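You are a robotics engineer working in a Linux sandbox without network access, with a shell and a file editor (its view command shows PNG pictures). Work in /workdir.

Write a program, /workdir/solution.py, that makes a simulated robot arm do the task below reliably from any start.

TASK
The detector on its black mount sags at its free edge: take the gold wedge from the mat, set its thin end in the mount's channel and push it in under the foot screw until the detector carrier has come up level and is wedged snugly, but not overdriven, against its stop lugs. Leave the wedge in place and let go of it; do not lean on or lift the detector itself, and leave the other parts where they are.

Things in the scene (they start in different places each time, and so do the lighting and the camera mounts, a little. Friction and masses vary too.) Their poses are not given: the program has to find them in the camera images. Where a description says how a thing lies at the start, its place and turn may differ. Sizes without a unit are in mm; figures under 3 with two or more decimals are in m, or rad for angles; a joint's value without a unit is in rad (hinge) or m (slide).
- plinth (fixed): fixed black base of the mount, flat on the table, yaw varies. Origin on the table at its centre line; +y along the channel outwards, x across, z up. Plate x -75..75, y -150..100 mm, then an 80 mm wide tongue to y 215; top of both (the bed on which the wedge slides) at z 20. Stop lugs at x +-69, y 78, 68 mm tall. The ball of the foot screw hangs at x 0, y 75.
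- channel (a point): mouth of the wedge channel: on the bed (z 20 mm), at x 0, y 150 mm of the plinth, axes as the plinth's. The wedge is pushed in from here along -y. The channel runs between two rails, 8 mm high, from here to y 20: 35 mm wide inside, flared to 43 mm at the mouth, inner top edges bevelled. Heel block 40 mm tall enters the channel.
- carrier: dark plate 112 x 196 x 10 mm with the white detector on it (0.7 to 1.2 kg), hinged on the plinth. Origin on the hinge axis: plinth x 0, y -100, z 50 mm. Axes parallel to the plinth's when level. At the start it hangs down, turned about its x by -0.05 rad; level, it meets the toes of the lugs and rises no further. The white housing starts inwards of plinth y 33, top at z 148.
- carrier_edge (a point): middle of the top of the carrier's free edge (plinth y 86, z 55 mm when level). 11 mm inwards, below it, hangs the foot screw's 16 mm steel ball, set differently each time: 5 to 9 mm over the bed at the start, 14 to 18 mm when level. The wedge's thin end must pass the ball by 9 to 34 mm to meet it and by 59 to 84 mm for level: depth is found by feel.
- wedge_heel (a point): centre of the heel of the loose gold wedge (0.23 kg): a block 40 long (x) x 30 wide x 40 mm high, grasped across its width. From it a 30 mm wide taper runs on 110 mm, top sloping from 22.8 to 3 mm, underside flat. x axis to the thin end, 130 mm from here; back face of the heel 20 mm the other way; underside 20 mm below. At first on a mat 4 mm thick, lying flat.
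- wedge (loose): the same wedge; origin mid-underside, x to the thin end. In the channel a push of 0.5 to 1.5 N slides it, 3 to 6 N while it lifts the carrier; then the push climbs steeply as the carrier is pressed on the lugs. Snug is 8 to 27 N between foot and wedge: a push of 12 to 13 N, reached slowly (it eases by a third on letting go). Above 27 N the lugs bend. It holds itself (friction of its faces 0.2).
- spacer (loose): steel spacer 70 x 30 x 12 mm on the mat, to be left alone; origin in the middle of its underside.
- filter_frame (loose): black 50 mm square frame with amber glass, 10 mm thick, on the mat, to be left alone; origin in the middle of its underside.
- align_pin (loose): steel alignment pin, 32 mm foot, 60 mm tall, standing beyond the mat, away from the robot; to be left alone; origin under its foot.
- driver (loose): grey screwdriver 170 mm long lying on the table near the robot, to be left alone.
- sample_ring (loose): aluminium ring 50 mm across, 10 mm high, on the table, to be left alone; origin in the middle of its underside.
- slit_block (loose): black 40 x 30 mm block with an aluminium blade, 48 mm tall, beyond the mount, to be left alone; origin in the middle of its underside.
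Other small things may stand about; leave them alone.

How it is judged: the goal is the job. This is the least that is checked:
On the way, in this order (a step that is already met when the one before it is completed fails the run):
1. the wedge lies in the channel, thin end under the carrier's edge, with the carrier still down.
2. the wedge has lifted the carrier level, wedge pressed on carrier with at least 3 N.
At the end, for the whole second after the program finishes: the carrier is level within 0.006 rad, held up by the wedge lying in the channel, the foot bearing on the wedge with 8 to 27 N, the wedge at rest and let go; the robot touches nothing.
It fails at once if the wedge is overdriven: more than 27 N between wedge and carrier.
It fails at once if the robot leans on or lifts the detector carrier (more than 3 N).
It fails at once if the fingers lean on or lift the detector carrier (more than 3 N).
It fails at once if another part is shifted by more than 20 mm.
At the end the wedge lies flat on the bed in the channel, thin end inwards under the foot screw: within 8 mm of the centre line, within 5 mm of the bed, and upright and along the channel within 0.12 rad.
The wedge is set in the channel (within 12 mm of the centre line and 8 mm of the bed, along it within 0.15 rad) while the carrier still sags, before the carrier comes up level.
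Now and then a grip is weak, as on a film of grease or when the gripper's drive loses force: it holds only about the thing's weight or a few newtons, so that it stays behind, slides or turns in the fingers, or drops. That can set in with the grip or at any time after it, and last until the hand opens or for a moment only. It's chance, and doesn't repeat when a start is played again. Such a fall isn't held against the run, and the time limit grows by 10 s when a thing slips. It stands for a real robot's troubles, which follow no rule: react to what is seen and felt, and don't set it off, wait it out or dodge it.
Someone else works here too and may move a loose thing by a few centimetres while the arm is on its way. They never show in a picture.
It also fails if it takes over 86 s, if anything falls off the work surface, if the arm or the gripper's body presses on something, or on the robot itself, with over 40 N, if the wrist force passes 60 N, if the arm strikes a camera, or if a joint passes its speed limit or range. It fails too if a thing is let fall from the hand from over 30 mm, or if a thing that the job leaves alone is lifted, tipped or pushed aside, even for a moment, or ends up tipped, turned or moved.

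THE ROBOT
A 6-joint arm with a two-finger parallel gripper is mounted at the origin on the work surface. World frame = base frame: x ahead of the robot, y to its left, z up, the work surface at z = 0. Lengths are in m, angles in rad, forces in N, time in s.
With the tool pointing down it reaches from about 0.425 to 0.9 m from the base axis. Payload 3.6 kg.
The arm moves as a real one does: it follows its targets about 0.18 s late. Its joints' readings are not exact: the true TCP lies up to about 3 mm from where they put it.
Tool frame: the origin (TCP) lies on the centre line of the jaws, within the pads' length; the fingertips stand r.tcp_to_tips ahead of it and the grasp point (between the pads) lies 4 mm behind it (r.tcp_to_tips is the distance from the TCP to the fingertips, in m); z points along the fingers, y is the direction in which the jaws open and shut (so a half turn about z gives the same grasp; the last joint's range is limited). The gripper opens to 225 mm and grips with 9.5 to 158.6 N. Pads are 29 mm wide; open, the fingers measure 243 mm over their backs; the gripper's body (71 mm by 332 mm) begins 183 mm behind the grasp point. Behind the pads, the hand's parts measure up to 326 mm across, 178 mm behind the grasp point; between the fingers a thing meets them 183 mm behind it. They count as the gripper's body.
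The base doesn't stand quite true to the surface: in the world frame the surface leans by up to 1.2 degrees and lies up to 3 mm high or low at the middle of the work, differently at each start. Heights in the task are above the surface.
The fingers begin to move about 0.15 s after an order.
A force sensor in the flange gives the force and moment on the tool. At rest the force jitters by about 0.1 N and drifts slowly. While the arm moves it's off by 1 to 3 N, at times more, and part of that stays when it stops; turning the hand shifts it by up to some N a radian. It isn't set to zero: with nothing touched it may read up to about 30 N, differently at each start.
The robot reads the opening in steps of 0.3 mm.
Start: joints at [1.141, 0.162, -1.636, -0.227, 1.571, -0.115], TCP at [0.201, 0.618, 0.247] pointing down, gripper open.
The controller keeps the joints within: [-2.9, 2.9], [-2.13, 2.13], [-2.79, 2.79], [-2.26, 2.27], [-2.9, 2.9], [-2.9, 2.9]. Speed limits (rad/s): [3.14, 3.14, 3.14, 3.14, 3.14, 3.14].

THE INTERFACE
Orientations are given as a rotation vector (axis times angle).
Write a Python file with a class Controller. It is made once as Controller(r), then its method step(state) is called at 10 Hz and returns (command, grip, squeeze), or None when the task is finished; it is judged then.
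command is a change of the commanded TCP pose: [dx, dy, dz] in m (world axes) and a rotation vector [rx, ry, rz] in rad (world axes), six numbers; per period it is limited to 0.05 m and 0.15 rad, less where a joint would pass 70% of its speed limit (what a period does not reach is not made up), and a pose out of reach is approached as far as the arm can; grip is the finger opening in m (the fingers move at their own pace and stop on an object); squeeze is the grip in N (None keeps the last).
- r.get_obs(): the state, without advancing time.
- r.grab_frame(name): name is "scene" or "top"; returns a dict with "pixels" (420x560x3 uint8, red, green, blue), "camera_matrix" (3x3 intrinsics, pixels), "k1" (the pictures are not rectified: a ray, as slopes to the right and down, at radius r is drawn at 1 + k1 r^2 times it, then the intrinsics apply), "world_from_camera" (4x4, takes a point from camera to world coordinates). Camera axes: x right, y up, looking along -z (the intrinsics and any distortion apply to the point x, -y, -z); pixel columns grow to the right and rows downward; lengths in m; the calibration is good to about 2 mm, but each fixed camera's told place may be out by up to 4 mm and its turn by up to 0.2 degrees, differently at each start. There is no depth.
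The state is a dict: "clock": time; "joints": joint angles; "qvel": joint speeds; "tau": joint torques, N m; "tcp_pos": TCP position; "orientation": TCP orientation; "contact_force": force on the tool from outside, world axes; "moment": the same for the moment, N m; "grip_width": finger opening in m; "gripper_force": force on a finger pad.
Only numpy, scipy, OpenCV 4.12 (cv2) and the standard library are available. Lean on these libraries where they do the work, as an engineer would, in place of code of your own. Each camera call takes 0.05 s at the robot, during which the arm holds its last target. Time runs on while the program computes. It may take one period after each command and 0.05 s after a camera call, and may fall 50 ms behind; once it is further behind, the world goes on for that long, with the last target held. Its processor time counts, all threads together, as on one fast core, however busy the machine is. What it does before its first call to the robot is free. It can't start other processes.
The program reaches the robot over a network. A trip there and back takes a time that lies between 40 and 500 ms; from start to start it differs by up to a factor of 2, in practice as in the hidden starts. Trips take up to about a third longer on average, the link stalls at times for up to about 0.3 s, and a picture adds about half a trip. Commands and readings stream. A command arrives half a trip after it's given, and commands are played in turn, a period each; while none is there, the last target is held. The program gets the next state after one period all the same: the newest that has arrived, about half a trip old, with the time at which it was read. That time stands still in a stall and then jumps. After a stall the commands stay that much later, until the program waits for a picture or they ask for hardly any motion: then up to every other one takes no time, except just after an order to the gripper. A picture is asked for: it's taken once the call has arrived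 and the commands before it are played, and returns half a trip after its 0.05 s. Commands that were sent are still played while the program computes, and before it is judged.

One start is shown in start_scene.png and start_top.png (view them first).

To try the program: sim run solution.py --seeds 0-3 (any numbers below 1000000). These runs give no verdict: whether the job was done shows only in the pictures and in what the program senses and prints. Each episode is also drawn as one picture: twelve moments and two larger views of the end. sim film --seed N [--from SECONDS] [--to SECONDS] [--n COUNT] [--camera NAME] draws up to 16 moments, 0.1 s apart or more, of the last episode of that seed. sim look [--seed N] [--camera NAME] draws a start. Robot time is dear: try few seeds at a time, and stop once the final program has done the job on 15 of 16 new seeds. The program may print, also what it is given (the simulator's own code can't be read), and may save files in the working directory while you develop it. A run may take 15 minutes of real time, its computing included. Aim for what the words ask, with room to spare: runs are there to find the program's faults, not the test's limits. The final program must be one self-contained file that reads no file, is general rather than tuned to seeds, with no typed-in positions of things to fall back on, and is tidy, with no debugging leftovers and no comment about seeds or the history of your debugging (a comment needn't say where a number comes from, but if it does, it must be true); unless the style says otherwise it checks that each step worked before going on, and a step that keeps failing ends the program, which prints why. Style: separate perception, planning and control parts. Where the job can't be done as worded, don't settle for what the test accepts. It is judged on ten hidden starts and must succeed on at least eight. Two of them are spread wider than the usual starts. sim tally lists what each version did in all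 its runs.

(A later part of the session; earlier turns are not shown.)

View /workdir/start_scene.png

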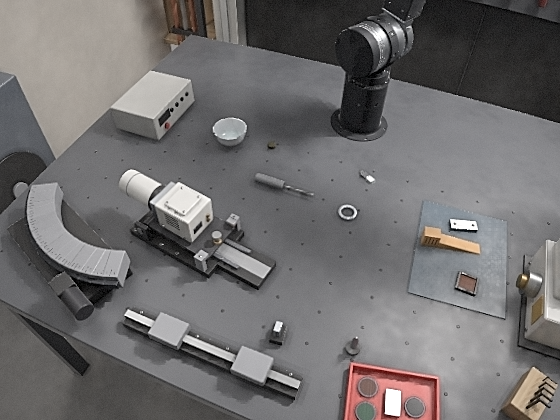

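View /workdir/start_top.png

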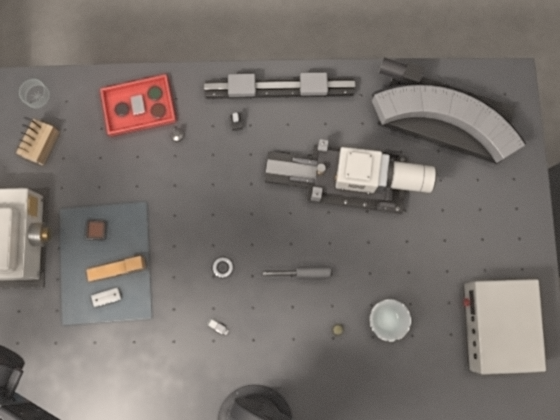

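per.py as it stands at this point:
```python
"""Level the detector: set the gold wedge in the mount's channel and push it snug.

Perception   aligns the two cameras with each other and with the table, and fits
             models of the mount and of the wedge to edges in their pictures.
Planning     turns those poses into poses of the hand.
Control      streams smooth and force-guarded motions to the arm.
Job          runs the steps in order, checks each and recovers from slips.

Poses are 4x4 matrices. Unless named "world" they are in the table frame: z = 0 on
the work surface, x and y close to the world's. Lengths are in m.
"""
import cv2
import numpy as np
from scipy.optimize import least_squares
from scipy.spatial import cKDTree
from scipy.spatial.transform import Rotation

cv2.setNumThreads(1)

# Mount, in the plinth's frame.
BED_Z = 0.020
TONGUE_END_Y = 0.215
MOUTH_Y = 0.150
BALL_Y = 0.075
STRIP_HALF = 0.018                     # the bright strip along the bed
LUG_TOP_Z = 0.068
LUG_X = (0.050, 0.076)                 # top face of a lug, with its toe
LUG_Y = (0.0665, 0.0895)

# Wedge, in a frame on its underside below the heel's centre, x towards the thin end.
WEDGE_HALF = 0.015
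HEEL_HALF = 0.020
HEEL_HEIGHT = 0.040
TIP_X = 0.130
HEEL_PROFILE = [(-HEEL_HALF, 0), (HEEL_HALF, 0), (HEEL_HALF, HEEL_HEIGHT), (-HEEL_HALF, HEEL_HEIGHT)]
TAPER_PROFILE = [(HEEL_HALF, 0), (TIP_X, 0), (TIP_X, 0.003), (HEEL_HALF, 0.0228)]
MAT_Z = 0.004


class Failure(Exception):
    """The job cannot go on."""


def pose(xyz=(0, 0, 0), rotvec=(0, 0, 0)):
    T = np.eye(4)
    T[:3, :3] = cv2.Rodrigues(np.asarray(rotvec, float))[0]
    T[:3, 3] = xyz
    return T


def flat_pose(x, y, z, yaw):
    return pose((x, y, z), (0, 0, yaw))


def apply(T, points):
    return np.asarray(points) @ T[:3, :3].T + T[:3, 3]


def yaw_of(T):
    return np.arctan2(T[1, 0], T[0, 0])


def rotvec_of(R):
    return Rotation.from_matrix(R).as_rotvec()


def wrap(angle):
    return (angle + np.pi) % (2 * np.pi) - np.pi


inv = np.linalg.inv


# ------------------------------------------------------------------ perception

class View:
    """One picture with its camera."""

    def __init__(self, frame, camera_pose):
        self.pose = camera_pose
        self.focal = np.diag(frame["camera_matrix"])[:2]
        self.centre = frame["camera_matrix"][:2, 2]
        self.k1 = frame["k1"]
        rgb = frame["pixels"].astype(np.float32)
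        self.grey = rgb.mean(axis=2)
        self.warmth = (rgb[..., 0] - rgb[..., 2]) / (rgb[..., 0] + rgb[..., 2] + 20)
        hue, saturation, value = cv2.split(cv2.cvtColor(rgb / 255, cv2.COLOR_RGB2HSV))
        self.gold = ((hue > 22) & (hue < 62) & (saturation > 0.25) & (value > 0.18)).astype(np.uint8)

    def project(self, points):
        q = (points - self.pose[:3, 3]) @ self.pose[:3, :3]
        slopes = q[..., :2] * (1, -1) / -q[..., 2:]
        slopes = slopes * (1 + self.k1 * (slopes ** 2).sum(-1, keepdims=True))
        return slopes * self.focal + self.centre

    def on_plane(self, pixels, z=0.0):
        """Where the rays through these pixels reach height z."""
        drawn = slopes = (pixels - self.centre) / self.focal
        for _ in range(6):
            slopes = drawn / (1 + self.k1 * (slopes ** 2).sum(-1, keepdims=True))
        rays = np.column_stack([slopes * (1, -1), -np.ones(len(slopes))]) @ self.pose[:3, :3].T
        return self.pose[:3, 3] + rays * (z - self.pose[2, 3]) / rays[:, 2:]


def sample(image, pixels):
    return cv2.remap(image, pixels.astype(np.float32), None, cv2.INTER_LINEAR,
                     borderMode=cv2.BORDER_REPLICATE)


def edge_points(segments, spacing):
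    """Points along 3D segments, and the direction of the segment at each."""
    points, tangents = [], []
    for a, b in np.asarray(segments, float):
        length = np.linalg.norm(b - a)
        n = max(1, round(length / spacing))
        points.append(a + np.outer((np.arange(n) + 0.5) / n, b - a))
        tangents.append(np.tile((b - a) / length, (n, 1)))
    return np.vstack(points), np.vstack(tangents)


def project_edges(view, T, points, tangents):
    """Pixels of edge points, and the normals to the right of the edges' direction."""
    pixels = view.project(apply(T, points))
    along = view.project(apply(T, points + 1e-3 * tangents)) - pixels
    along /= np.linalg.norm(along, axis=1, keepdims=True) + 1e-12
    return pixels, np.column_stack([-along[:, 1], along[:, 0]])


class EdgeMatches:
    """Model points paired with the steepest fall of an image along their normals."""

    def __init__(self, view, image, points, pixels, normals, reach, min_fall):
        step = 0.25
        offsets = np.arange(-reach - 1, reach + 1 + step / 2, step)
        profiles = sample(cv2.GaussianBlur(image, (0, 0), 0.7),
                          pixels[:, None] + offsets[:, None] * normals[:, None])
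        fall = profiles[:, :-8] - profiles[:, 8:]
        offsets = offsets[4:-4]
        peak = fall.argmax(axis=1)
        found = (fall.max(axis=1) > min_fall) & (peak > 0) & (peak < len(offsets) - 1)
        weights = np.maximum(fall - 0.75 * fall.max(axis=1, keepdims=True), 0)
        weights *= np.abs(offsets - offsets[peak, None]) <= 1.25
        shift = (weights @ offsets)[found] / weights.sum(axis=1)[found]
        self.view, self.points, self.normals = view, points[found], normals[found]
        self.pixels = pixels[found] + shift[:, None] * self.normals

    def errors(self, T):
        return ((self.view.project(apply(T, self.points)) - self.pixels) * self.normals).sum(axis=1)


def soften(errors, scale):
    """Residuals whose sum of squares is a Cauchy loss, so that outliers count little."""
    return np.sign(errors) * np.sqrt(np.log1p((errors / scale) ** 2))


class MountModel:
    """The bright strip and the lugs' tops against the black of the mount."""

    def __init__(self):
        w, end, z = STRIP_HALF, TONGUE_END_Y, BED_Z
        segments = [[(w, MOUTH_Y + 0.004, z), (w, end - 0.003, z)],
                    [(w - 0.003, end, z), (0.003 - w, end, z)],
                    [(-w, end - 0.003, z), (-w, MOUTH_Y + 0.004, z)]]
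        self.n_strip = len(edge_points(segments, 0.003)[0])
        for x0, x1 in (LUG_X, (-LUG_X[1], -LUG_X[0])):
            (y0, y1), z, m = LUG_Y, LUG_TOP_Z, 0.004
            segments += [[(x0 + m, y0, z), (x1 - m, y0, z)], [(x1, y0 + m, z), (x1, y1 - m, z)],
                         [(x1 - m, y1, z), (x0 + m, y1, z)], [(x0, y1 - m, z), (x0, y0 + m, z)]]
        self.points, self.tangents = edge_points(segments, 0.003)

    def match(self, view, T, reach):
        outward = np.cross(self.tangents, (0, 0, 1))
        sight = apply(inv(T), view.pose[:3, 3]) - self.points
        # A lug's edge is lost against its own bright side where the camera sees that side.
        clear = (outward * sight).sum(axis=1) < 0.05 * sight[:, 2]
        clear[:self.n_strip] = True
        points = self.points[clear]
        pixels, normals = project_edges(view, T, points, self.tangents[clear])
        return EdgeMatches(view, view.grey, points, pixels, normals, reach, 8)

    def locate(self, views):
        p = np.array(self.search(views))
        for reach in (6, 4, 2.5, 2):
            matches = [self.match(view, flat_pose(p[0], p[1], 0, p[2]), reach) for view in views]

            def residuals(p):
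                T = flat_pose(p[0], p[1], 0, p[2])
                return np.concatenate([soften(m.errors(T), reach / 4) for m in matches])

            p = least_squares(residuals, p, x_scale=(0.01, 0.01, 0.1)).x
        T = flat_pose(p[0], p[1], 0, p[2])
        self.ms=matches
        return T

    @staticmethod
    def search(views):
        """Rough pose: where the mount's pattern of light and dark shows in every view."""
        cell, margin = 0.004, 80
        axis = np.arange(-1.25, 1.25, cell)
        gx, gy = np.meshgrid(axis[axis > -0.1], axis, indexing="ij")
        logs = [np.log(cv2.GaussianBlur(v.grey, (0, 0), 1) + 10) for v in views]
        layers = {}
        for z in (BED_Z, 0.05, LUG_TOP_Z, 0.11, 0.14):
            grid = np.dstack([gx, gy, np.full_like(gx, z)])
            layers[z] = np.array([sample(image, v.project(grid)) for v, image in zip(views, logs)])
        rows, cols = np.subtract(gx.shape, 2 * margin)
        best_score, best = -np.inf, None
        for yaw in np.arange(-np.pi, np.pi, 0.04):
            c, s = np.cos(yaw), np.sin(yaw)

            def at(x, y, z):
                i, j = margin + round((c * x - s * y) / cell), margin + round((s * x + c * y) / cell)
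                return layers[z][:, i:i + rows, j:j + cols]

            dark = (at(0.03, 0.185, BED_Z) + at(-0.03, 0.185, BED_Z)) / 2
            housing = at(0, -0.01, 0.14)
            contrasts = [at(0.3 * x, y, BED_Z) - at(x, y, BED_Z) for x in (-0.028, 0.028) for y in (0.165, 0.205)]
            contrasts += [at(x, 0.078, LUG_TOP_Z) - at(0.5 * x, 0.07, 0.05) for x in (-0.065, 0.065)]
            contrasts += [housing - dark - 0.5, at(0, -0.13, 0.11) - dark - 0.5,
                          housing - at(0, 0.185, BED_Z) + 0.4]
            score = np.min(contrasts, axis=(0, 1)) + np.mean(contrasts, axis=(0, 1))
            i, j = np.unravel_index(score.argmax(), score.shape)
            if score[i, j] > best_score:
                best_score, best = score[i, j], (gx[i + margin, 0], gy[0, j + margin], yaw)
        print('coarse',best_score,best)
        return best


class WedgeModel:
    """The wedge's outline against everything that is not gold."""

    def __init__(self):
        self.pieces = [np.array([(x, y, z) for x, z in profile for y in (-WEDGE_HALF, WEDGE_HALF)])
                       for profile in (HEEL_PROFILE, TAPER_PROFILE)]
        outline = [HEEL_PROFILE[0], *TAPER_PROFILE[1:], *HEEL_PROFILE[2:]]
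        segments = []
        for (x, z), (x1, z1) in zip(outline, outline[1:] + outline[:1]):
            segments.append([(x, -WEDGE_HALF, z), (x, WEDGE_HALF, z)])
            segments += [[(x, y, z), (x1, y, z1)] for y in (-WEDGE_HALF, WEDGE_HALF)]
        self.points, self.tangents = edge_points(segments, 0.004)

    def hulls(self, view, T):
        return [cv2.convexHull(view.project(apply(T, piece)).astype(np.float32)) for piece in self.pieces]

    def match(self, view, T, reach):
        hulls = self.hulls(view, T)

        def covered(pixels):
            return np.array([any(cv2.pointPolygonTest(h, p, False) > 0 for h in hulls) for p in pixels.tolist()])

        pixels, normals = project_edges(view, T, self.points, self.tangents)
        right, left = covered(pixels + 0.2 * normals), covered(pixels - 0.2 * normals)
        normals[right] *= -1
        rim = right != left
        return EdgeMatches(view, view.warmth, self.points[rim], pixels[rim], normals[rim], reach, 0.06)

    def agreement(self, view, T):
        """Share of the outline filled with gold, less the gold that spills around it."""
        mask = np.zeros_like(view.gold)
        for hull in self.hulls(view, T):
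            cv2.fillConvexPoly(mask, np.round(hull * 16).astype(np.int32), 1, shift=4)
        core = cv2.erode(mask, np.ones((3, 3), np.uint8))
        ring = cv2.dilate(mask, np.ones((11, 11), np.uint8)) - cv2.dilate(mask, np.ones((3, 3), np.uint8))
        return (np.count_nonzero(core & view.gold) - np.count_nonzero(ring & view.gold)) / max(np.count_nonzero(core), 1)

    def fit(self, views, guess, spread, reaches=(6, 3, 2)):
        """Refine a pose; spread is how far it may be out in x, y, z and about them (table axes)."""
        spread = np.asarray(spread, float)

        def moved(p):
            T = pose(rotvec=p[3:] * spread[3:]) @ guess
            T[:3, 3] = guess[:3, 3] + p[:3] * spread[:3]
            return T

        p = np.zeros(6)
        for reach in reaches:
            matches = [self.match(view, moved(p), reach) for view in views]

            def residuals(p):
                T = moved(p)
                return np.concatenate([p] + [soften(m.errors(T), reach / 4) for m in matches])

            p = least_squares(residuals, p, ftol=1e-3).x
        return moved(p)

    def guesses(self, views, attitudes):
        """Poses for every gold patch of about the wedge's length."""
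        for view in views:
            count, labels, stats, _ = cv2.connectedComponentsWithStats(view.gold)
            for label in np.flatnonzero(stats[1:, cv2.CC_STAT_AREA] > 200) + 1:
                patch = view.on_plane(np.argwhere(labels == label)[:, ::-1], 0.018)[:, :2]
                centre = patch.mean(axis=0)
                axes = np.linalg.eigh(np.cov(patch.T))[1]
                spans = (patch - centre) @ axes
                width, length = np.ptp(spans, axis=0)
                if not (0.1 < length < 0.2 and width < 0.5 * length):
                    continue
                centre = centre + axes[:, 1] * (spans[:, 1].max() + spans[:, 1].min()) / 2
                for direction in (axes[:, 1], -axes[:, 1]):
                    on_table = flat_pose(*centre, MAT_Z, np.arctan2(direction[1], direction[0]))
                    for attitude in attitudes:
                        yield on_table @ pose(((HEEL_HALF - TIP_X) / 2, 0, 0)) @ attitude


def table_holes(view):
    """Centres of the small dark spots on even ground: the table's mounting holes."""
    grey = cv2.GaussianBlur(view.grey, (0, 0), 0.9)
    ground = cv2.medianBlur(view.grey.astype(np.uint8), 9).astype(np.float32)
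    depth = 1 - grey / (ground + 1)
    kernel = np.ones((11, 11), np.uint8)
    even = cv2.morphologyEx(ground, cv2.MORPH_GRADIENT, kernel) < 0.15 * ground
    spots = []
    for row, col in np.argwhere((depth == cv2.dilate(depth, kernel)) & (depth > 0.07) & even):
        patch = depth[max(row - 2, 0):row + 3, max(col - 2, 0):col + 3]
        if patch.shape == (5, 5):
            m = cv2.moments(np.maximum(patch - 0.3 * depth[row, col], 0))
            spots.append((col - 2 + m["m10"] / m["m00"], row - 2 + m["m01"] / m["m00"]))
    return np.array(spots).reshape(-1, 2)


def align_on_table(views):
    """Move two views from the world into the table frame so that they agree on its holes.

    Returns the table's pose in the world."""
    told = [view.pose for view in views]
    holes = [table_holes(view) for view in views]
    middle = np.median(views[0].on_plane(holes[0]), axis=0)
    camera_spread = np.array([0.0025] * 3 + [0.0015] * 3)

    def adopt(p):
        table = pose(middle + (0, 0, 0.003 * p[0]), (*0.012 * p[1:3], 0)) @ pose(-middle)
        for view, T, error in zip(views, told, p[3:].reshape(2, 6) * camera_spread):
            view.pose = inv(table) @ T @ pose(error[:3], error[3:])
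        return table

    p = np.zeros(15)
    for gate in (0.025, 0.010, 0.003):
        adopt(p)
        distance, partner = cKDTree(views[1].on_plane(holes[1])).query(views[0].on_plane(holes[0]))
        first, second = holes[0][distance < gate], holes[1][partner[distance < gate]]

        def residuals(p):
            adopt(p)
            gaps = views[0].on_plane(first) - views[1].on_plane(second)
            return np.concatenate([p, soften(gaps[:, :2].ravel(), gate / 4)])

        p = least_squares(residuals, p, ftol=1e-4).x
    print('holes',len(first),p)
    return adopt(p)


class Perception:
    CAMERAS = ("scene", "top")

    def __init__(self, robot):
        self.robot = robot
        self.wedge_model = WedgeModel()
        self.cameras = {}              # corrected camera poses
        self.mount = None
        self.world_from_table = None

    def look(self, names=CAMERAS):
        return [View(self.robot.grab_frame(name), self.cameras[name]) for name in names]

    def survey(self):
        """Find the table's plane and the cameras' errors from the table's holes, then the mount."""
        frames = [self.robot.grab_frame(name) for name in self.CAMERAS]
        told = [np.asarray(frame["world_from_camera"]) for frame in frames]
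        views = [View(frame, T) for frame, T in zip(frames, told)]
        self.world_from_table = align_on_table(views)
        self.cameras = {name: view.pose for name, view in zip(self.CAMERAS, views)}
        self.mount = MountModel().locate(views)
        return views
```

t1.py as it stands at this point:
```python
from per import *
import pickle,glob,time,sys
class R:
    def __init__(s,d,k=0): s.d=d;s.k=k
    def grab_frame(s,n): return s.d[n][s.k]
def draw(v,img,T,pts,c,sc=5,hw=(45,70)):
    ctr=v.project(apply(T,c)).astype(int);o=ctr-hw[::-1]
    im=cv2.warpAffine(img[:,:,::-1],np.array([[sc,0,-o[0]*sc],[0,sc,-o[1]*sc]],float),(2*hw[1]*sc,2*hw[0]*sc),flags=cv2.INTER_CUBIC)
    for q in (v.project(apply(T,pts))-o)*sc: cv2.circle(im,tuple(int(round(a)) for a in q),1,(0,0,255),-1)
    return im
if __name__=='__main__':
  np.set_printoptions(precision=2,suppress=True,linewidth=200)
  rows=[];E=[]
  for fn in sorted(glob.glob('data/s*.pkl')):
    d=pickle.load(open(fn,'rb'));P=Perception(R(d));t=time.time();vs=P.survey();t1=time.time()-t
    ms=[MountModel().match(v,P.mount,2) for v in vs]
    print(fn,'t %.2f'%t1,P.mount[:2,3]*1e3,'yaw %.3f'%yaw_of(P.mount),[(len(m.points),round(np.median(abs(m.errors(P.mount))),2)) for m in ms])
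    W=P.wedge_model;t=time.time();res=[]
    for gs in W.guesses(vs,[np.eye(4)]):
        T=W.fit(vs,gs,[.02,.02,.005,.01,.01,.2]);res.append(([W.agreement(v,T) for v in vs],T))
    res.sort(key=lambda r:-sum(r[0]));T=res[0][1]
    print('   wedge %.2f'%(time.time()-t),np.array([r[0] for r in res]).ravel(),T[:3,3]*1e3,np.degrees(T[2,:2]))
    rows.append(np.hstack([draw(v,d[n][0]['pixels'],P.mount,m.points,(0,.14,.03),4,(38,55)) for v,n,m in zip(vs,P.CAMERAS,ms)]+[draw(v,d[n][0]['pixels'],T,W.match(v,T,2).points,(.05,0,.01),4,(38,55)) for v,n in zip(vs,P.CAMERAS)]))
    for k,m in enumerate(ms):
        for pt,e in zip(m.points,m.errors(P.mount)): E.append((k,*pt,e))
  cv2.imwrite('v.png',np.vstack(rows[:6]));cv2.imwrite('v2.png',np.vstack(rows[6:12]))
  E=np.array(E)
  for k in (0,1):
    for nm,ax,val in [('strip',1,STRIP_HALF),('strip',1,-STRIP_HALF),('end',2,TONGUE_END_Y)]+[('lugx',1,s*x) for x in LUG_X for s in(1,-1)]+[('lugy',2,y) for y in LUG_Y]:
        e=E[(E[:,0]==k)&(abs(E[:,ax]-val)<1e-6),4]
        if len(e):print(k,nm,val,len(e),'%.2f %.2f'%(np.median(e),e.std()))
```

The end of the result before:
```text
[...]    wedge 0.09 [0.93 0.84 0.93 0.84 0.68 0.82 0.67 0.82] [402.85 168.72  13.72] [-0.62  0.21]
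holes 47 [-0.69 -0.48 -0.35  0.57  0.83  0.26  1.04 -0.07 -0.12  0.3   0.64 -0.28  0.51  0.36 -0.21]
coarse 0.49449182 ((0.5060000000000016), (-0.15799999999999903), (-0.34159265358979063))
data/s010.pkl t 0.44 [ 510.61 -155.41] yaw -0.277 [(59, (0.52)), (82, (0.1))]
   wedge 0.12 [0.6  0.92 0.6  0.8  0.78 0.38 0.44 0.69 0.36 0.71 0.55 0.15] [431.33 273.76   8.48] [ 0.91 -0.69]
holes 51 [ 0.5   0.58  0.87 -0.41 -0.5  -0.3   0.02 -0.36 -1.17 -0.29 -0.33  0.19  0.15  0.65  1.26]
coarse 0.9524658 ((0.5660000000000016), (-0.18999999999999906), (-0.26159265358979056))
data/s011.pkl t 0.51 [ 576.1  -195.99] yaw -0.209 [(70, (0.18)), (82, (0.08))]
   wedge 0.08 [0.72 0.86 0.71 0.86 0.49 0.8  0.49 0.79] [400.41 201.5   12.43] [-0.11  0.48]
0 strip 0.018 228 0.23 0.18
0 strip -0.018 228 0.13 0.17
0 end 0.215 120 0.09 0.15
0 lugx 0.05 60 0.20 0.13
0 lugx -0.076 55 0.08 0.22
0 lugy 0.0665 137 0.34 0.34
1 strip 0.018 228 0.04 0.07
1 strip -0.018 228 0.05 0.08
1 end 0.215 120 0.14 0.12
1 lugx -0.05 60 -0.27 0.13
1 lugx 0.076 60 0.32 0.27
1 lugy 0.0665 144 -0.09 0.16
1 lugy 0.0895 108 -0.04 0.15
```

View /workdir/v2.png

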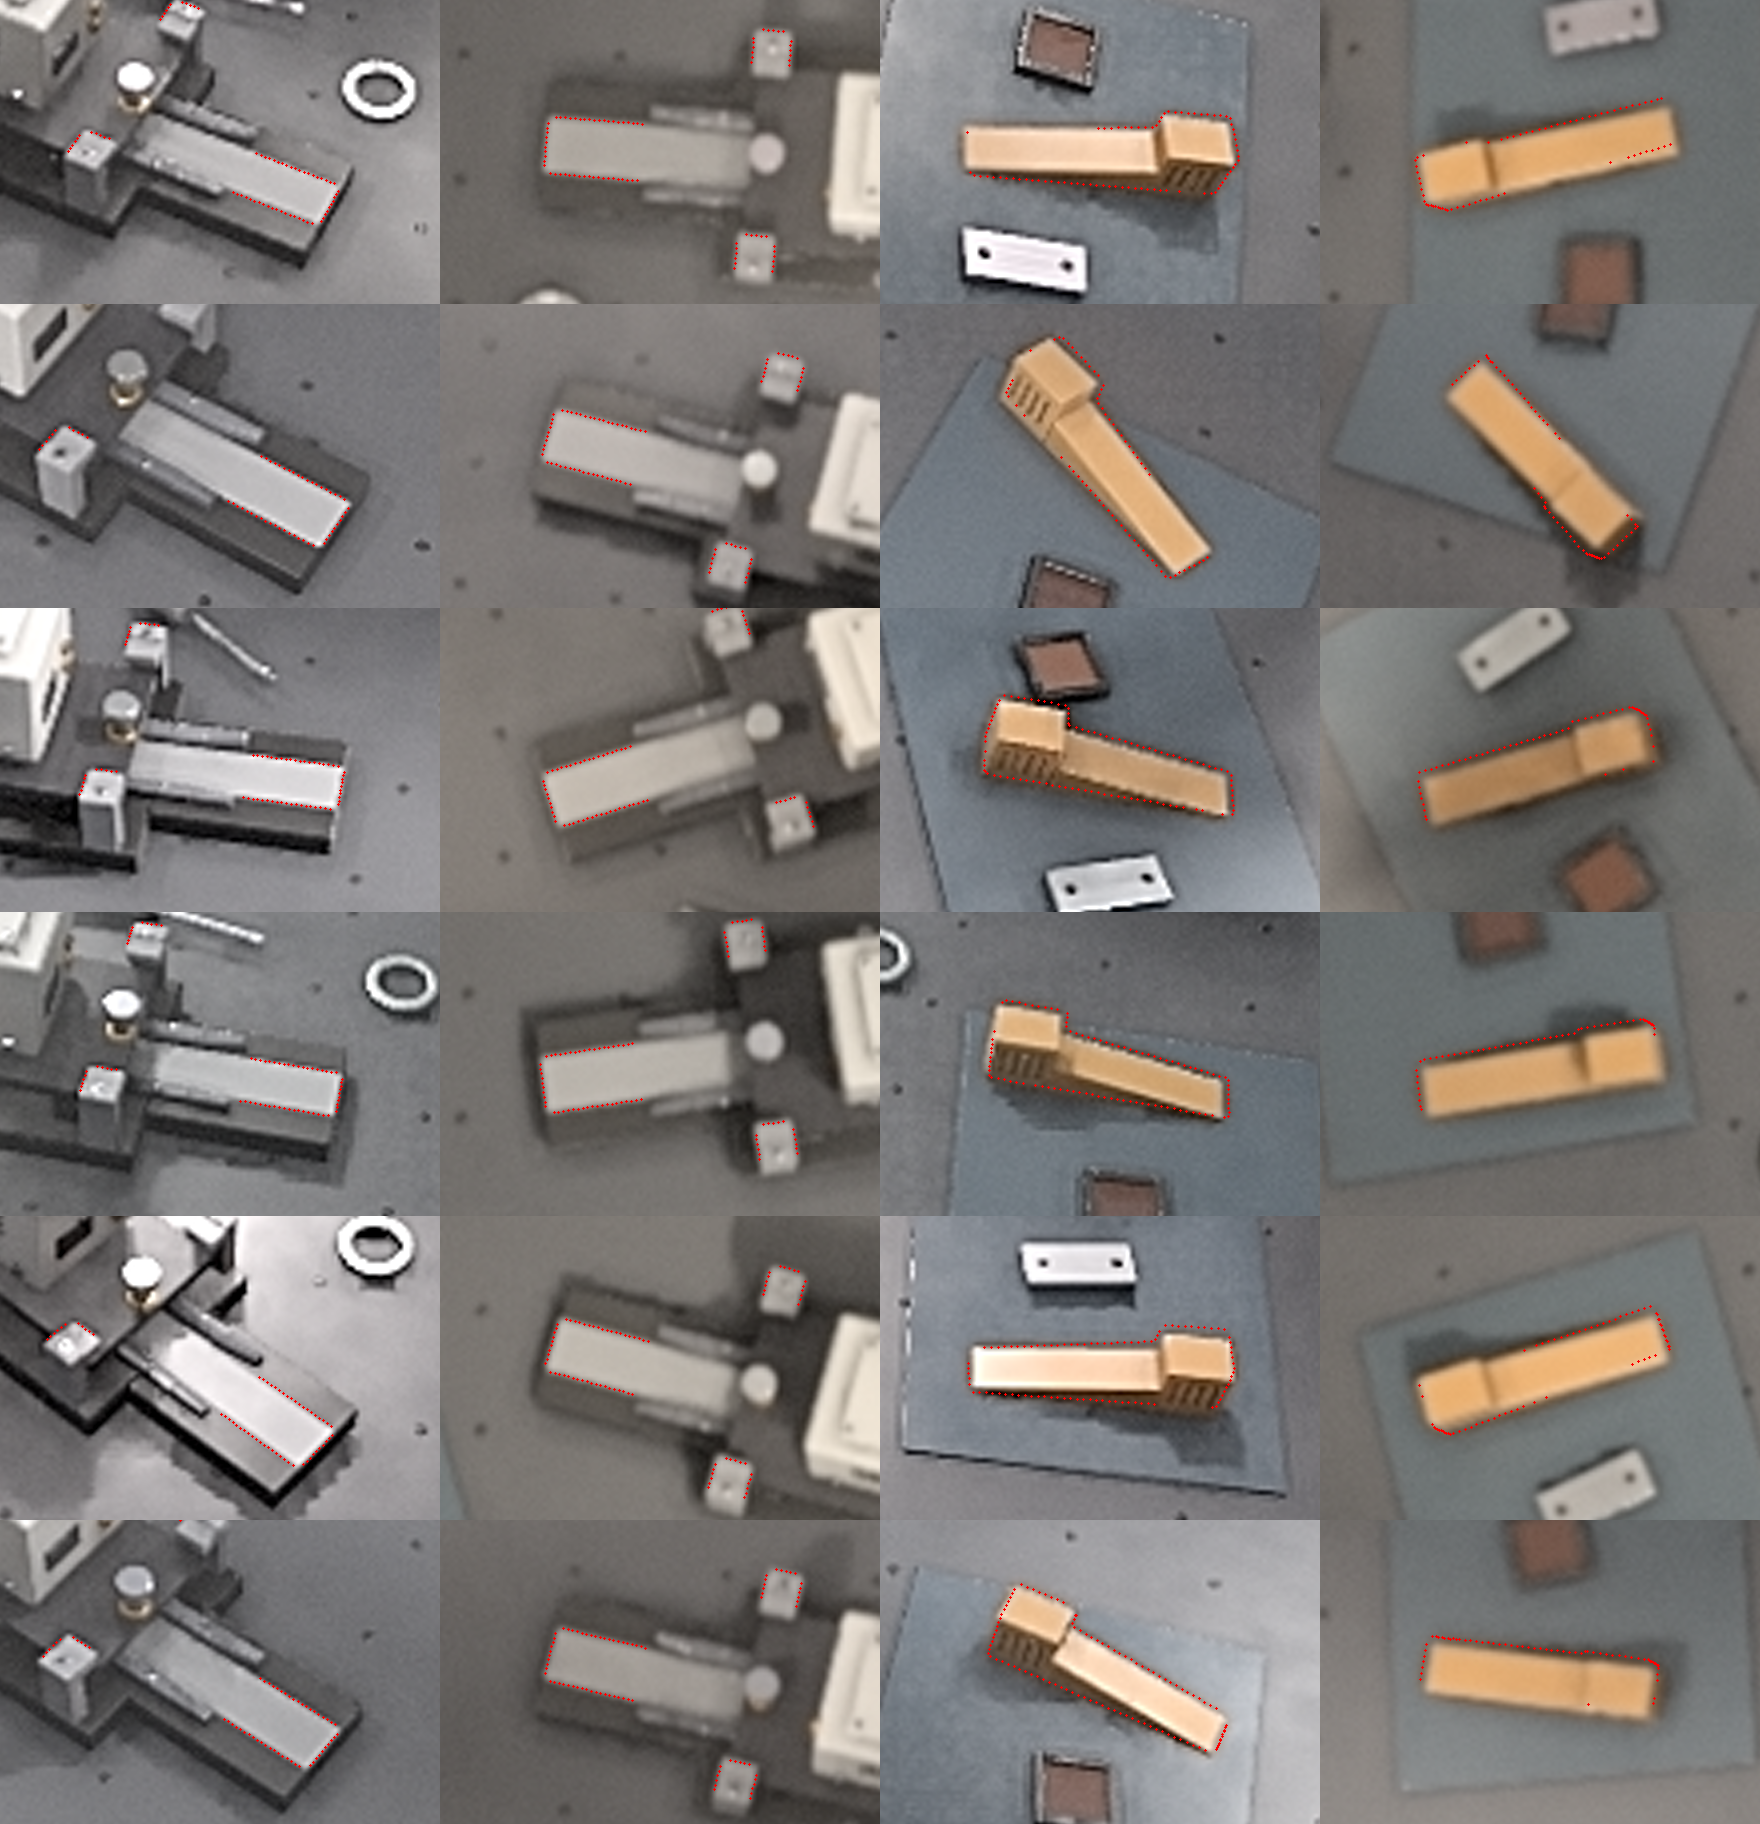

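```bash
cd /workdir; python3 - <<'E'
s=open('per.py').read()
s=s.replace("self.warmth = (rgb[..., 0] - rgb[..., 2]) / (rgb[..., 0] + rgb[..., 2] + 20)","self.warmth = rgb[..., 0] - rgb[..., 2]")
s=s.replace("reach, 0.06)","reach, 10)").replace("(saturation > 0.25) & (value > 0.18)","(saturation > 0.18) & (self.warmth > 32)").replace("hue, saturation, value = ","hue, saturation, _ = ").replace("(hue > 22)","(hue > 21)")
s=s.replace("LUG_X = (0.050, 0.076) ","LUG_X = (0.050, 0.0755)")
s=s.replace('''        self.pixels = pixels[found] + shift[:, None] * self.normals
''','''        self.pixels = pixels[found] + shift[:, None] * self.normals
        self.sought = max(len(points), 1)
''').replace('''

def soften''','''
    def support(self, T):
        """Share of the model's points that lie on an edge."""
        return np.count_nonzero(np.abs(self.errors(T)) < 0.9) / self.sought


def soften''')
a=s.index("    def locate(self, views)");b=s.index("    @staticmethod\n    def search")
s=s[:a]+'''    def fit(self, views, rough):
        """Refine x, y and yaw; returns the edges' support and the pose."""
        def placed(p):
            return flat_pose(p[0], p[1], 0, p[2])

        p = np.array(rough)
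        for reach in (6, 4, 2.5, 2):
            matches = [self.match(view, placed(p), reach) for view in views]

            def residuals(p):
                return np.concatenate([p - rough] + [soften(m.errors(placed(p)), reach / 4) for m in matches])

            p = least_squares(residuals, p, x_scale=(0.01, 0.01, 0.1), ftol=1e-4).x
        return np.mean([m.support(placed(p)) for m in matches]), placed(p)

    def locate(self, views):
        fits=[self.fit(views, rough) for rough in self.search(views)]
        print(np.array([f[0] for f in fits]))
        support, T = max(fits, key=lambda fit: fit[0])
        return T if support > 0.55 else None

'''+s[b:]
s=s.replace('"""Rough pose: where','"""Rough poses (x, y, yaw): where').replace("shows in every view","shows best")
s=s.replace("        best_score, best = -np.inf, None\n","        peaks = []\n").replace("np.pi, 0.04)","np.pi, 0.06)")
a=s.index("            score = np.min(contrasts");b=s.index("class WedgeModel")
s=s[:a]+'''            score = sum(np.minimum(contrast, 0.35) for contrast in contrasts).sum(axis=0)
            i, j = np.unravel_index(score.argmax(), score.shape)
            peaks.append((score[i, j], gx[i + margin, 0], gy[0, j + margin], yaw))
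        print(np.array(sorted(peaks, reverse=True)[:8])[:,[0,3]].T)
        return [np.array(peak[1:]) for peak in sorted(peaks, reverse=True)[:6]]


'''+s[b:]
open('per.py','w').write(s)
t=open('t1.py').read()
t=t.replace("[W.agreement(v,T) for v in vs]","[W.agreement(v,T) for v in vs]+[W.match(v,T,2).support(T) for v in vs]").replace("np.array([r[0] for r in res]).ravel()","np.array([r[0] for r in res])[[0,2]].ravel()")
open('t1.py','w').write(t)
E
OMP_NUM_THREADS=1 python3 t1.py | sed 's/np.float64//g' | grep -v holes
```

```text
[[ 6.3   6.27  6.07  5.93  5.11  5.01  4.91  4.82]
 [ 0.1   0.04 -0.02  0.16 -2.24 -0.08 -2.3  -2.42]]
[1.   1.   1.   1.   0.25 1.  ]
data/s000.pkl t 0.42 [ 515.89 -311.08] yaw 0.055 [(70, (0.13)), (70, (0.16))]
   wedge 0.07 [0.99 1.   0.98 0.88 0.67 0.94 0.54 0.77] [370.63 240.22   4.87] [-0.28 -0.02]
[[ 6.21  6.14  6.11  5.93  4.8   4.67  4.65  4.64]
 [-0.26 -0.2  -0.32 -0.14 -2.24 -2.3  -2.36 -0.38]]
[1.   1.   1.   1.   0.24 0.17]
data/s001.pkl t 0.42 [ 470.63 -313.25] yaw -0.241 [(70, (0.14)), (70, (0.08))]
   wedge 0.07 [0.98 1.   0.89 0.98 0.66 0.91 0.47 0.92] [565.72 327.98   5.59] [-0.37  0.72]
[[ 6.3   6.3   6.29  6.12  4.7   4.66  4.63  4.54]
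 [ 0.22  0.16  0.28  0.34  0.4  -2.18 -2.24  0.46]]
[1.   1.   1.   1.   1.   0.22]
data/s002.pkl t 0.41 [ 636.86 -107.48] yaw 0.273 [(70, (0.2)), (82, (0.06))]
   wedge 0.08 [0.9  0.99 0.84 0.9  0.64 0.9  0.54 0.65] [390.48 308.7    5.78] [-0.39 -0.06]
[[ 6.3   6.3   6.25  6.01  4.74  4.04  3.9   3.88]
 [-0.38 -0.32 -0.26 -0.2  -0.14 -0.56 -0.44 -0.5 ]]
[1.   1.   1.   1.   1.   0.29]
data/s003.pkl t 0.40 [ 467.49 -261.83] yaw -0.289 [(70, (0.15)), (82, (0.09))]
   wedge 0.08 [0.74 1.   0.9  0.91 0.53 0.9  0.39 0.54] [611.49 143.46   5.74] [0.24 0.24]
[[ 5.49  5.35  5.04  4.96  4.87  4.86  4.83  4.83]
 [-0.32 -0.26 -2.06 -0.2  -2.   -2.12 -3.02 -0.38]]
[0.98 0.98 0.39 0.98 0.36 0.22]
data/s004.pkl t 0.40 [ 548.67 -228.52] yaw -0.249 [(70, (0.2)), (82, (0.07))]
   wedge 0.07 [0.95 1.   0.98 0.99 0.64 0.92 0.58 0.87] [507.57 398.09   5.53] [0.33 0.13]
[[ 6.21  6.17  6.11  5.41  5.36  4.11  3.94  3.9 ]
 [-0.14 -0.2  -0.08 -0.26 -0.02 -0.38 -0.44 -2.54]]
[0.96 0.96 0.96 0.96 0.96 0.24]
data/s005.pkl t 0.42 [ 662.18 -197.79] yaw -0.127 [(70, (0.25)), (82, (0.11))]
   wedge 0.08 [0.95 1.   0.85 0.94 0.64 0.97 0.44 0.68] [387.52 263.95   5.07] [0.04 0.72]
[[ 5.59  5.55  5.36  5.23  4.91  4.77  4.5   4.5 ]
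 [-0.14 -0.08 -0.2  -0.02 -2.   -1.94 -2.06 -1.7 ]]
[1.   1.   1.   1.   0.28 0.26]
data/s006.pkl t 0.42 [ 445.05 -171.27] yaw -0.070 [(70, (0.2)), (82, (0.12))]
   wedge 0.08 [0.98 1.   0.98 0.97 0.67 0.88 0.5  0.66] [436.26 412.67   6.4 ] [-0.09 -0.04]
[[ 6.03  5.93  5.77  5.41  4.48  4.22  4.2   4.14]
 [-0.08 -0.14 -0.2  -0.26 -0.02 -2.18 -2.12 -2.3 ]]
[1.   1.   1.   1.   1.   0.15]
data/s007.pkl t 0.43 [ 580.78 -159.64] yaw -0.165 [(70, (0.2)), (82, (0.12))]
   wedge 0.08 [1.   1.   0.99 0.91 0.66 0.92 0.5  0.64] [384.75 298.01   4.33] [ 0.2  -0.34]
[[ 6.3   6.3   6.2   5.9   4.65  4.47  4.44  4.35]
 [ 0.22  0.28  0.16  0.34  0.46  3.1  -2.96  0.4 ]]
[1.   1.   1.   1.   1.   0.38]
data/s008.pkl t 0.39 [ 529.08 -236.12] yaw 0.261 [(70, (0.12)), (70, (0.08))]
   wedge 0.07 [0.98 1.   0.97 0.82 0.65 0.92 0.47 0.6 ] [434.09 270.83   5.77] [-0.48 -0.83]
[[6.12 6.01 5.82 5.32 4.95 4.83 4.74 4.72]
 [0.1  0.16 0.22 0.04 0.76 0.82 0.28 0.7 ]]
[1.   1.   1.   1.   0.26 0.24]
data/s009.pkl t 0.39 [ 499.16 -164.86] yaw 0.176 [(70, (0.24)), (82, (0.08))]
   wedge 0.07 [0.91 1.   0.84 0.96 0.6  0.95 0.43 0.71] [399.47 166.77   5.24] [-0.1   0.01]
[[ 5.21  5.09  5.01  4.58  4.51  4.32  4.2   4.08]
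 [-0.32 -0.26 -0.38 -0.2  -0.56 -0.62 -0.5   0.1 ]]
[0.9  0.9  0.9  0.9  0.39 0.14]
data/s010.pkl t 0.42 [ 510.66 -155.43] yaw -0.277 [(59, (0.52)), (82, (0.1))]
   wedge 0.08 [0.79 1.   0.78 0.99 0.55 0.9  0.44 0.61] [434.44 276.02   5.24] [ 0.96 -0.28]
[[ 6.3   6.28  6.23  6.08  4.98  4.08  3.95  3.93]
 [-0.26 -0.2  -0.32 -0.14 -0.08 -0.44 -2.24 -2.18]]
[1.   1.   1.   1.   1.   0.37]
data/s011.pkl t 0.40 [ 576.19 -195.99] yaw -0.208 [(70, (0.18)), (82, (0.08))]
   wedge 0.07 [0.89 1.   0.98 0.97 0.58 0.96 0.54 0.77] [395.5  200.56   5.26] [0.3  0.65]
0 strip 0.018 228 0.23 0.18
0 strip -0.018 228 0.13 0.17
0 end 0.215 120 0.09 0.15
0 lugx 0.05 60 0.20 0.13
0 lugx -0.0755 55 -0.06 0.21
0 lugy 0.0665 138 0.36 0.35
1 strip 0.018 228 0.04 0.06
1 strip -0.018 228 0.05 0.08
1 end 0.215 120 0.14 0.12
1 lugx -0.05 60 -0.27 0.12
1 lugx 0.0755 60 0.12 0.26
1 lugy 0.0665 144 -0.09 0.16
1 lugy 0.0895 108 -0.05 0.15
```

```bash
cd /workdir; python3 - <<'E'
import re
s=open('per.py').read()
s=re.sub(r"\n *print\(.*","",s).replace("reverse=True)[:6]","reverse=True)[:10]")
s=s.replace('''        fits=[self.fit(views, rough) for rough in self.search(views)]
        support, T = max(fits, key''','''        support, T = max((self.fit(views, rough) for rough in self.search(views)), key''')
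open('per.py','w').write(s)
E
cat > exp.py <<'E'

import pickle,os
class Controller:
    def __init__(s,r):
        s.r=r;s.P=Perception(r);s.log=[];s.fr=[];s.tag='';s.grip=0.;s.sq=40
        s.vs=s.P.survey();s.st=r.get_obs();s.sent=pose(s.st['tcp_pos'],s.st['orientation']);s.hand=s.meas();s.g=s.run()
    def meas(s):
        T=inv(s.P.world_from_table)@pose(s.st['tcp_pos'],s.st['orientation']);return np.array([*T[:3,3]-(0,0,.008),yaw_of(T)])
    def step(s,st):
        s.st=st;s.log.append(dict(st,tag=s.tag,hand=s.hand.copy(),meas=s.meas()))
        try: next(s.g)
        except StopIteration:
            pickle.dump((s.log,s.fr,s.P.mount,s.P.cameras,s.P.world_from_table),open('/workdir/data/exp_%d.pkl'%(1000*s.P.mount[0,3]),'wb'));return None
        h=s.hand;T=s.P.world_from_table@flat_pose(h[0],h[1],h[2]+.008,h[3])@pose(rotvec=(np.pi,0,0))
        c=np.r_[T[:3,3]-s.sent[:3,3],rotvec_of(T[:3,:3]@s.sent[:3,:3].T)];s.sent=T
        return c,s.grip,s.sq
    def go(s,h,v=.25):
        a=s.hand.copy();d=h-a;n=int(max(np.linalg.norm(d[:3])/v,abs(d[3])/1.0)*15+3)
        for i in range(1,n+1):
            u=i/n;s.hand=a+d*u*u*(3-2*u);yield
    def wait(s,n):
        for _ in range(n): yield
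    def snap(s):
        s.fr.append((s.tag,s.meas(),[s.r.grab_frame(c) for c in s.P.CAMERAS]))
    def creep(s,d,v,lim,thr):
        d=np.array(d);f0=s.st['contact_force'];x=0
        while x<lim and -(s.st['contact_force']-f0)@d<thr:
            s.hand=s.hand+np.r_[d,0]*v*.1;x+=v*.1;yield
    def run(s):
        W=s.P.wedge_model;vs=s.vs
        T=max((W.fit(vs,g,[.02,.02,.002,.003,.003,.2]) for g in W.guesses(vs,[np.eye(4)])),key=lambda T:sum(W.agreement(v,T) for v in vs))
        y=yaw_of(T);turn=wrap(yaw_of(s.P.mount)-np.pi/2-y);hy=y if abs(wrap(y-1.57))<1.5 else y+np.pi;hy=wrap(hy);turn=turn if abs(turn)<2 else -abs(turn) if turn<0 else turn-2*np.pi
        H=lambda x,z:np.r_[apply(T,(x,0,0))[:2],.004+z,hy]
        s.tag='go';yield from s.go(H(0,.15));yield from s.go(H(0,.055));yield from s.wait(6);s.snap()
        vs=[View(f,s.P.cameras[c]) for f,c in zip(s.fr[-1][2],s.P.CAMERAS)];T2=W.fit(vs[:1],T,[.02,.02,.0005,.003,.003,.2]);print('again',(inv(T)@T2)[:3,3],[W.agreement(v,T2) for v in vs])
        s.tag='touch';yield from s.creep((0,0,-1),.005,.03,4);s.tag='hold';yield from s.wait(8)
        dz=s.meas()[2]-.044;print('dz',dz)
        s.tag='up';yield from s.go(H(0,.05+dz));s.grip=.06;yield from s.wait(8);yield from s.go(H(.024,.05+dz));yield from s.go(H(.024,.014+dz),.06);yield from s.wait(5);s.snap()
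        s.tag='close';s.grip=0.;s.sq=60;yield from s.wait(12);s.tag='lift';yield from s.go(H(.024,.06+dz),.1);yield from s.wait(6);s.snap()
        M=s.P.mount;C=lambda y,z:np.r_[apply(M,(0,y,0))[:2],z+.02+dz,hy+turn]
        s.tag='carry';yield from s.go(C(.235,.044),.15);yield from s.go(C(.206,.014+.013),.08);yield from s.wait(6);s.snap()
        vs=[View(f,s.P.cameras[c]) for f,c in zip(s.fr[-1][2],s.P.CAMERAS)]
        G=M@flat_pose(0,.23,.033,-np.pi/2);T2=W.fit(vs,G,[.005,.005,.001,.005,.005,.02]);e=(inv(M)@T2)[:3,3]-(0,.23,.033);print('hand',e,(inv(G)@T2)[:3,0],[W.agreement(v,T2) for v in vs])
        off=np.r_[-M[:2,:2]@e[:2],0,0]
        yield from s.go(C(.206,.027)+off);s.tag='lower';yield from s.creep((0,0,-1),.005,.02,4);s.tag='hold';yield from s.wait(6);print('bed',s.meas()[2]-C(0,.014)[2])
        s.tag='open';s.grip=.05;yield from s.wait(8);s.snap();yield from s.go(C(.206,.055)+off,.1);s.grip=0.;s.sq=20;yield from s.go(C(.275,.055)+off,.1);yield from s.go(C(.275,.016)+off,.1);yield from s.wait(6)
        s.tag='push1';d=-M[:3,1];yield from s.creep(d,.012,.084,9);s.tag='push2';yield from s.creep(d,.002,.045,10);s.tag='hold';yield from s.wait(15)
        s.tag='back';yield from s.creep(-d,.002,.004,99);yield from s.wait(10);s.snap()
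E
cat per.py exp.py > e.py; sim run e.py --seeds 0-1; ls pics data
```

```text
seed 0: ran (57.01 s, 0.61 s of it while the program computed)
  peaks (forces smoothed over 0.04 s; joint_speed as a share of its limit): {'wrist_N': 40.69, 'joint_speed': 0.27}
  printed:
    again [ 0.00074189 -0.00024448  0.00027585] [np.float64(0.5630165289256198), np.float64(0.3368421052631579)]
    dz -0.0021075345235402262
    hand [ 0.00114676  0.00645709 -0.00040681] [ 0.99992262 -0.01226955 -0.0020513 ] [np.float64(0.7804878048780488), np.float64(0.47058823529411764)]
    bed 0.001198083100259463
seed 1: ran (58.65 s, 0.62 s of it while the program computed)
  peaks (forces smoothed over 0.04 s; joint_speed as a share of its limit): {'wrist_N': 23.38, 'joint_speed': 0.25}
  printed:
    again [-0.00028601 -0.00010778 -0.00016311] [np.float64(0.8835443037974684), np.float64(0.35015290519877673)]
    dz 0.008590955793652245
    hand [0.00121788 0.01400186 0.00127783] [ 0.99999038 -0.00426628  0.00102138] [np.float64(0.36519114688128773), np.float64(0.402315484804631)]
    bed 0.0006653991148409463
seed 0 drawn, picture: /workdir/pics/film_14_0.png
seed 1 drawn, picture: /workdir/pics/film_14_1.png
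2 run
data:
exp_467.pkl
exp_636.pkl
s000.pkl
s001.pkl
s002.pkl
s003.pkl
s004.pkl
s005.pkl
s006.pkl
s007.pkl
s008.pkl
s009.pkl
s010.pkl
s011.pkl

pics:
film_14_0.png
film_14_1.png
look_1.png
```

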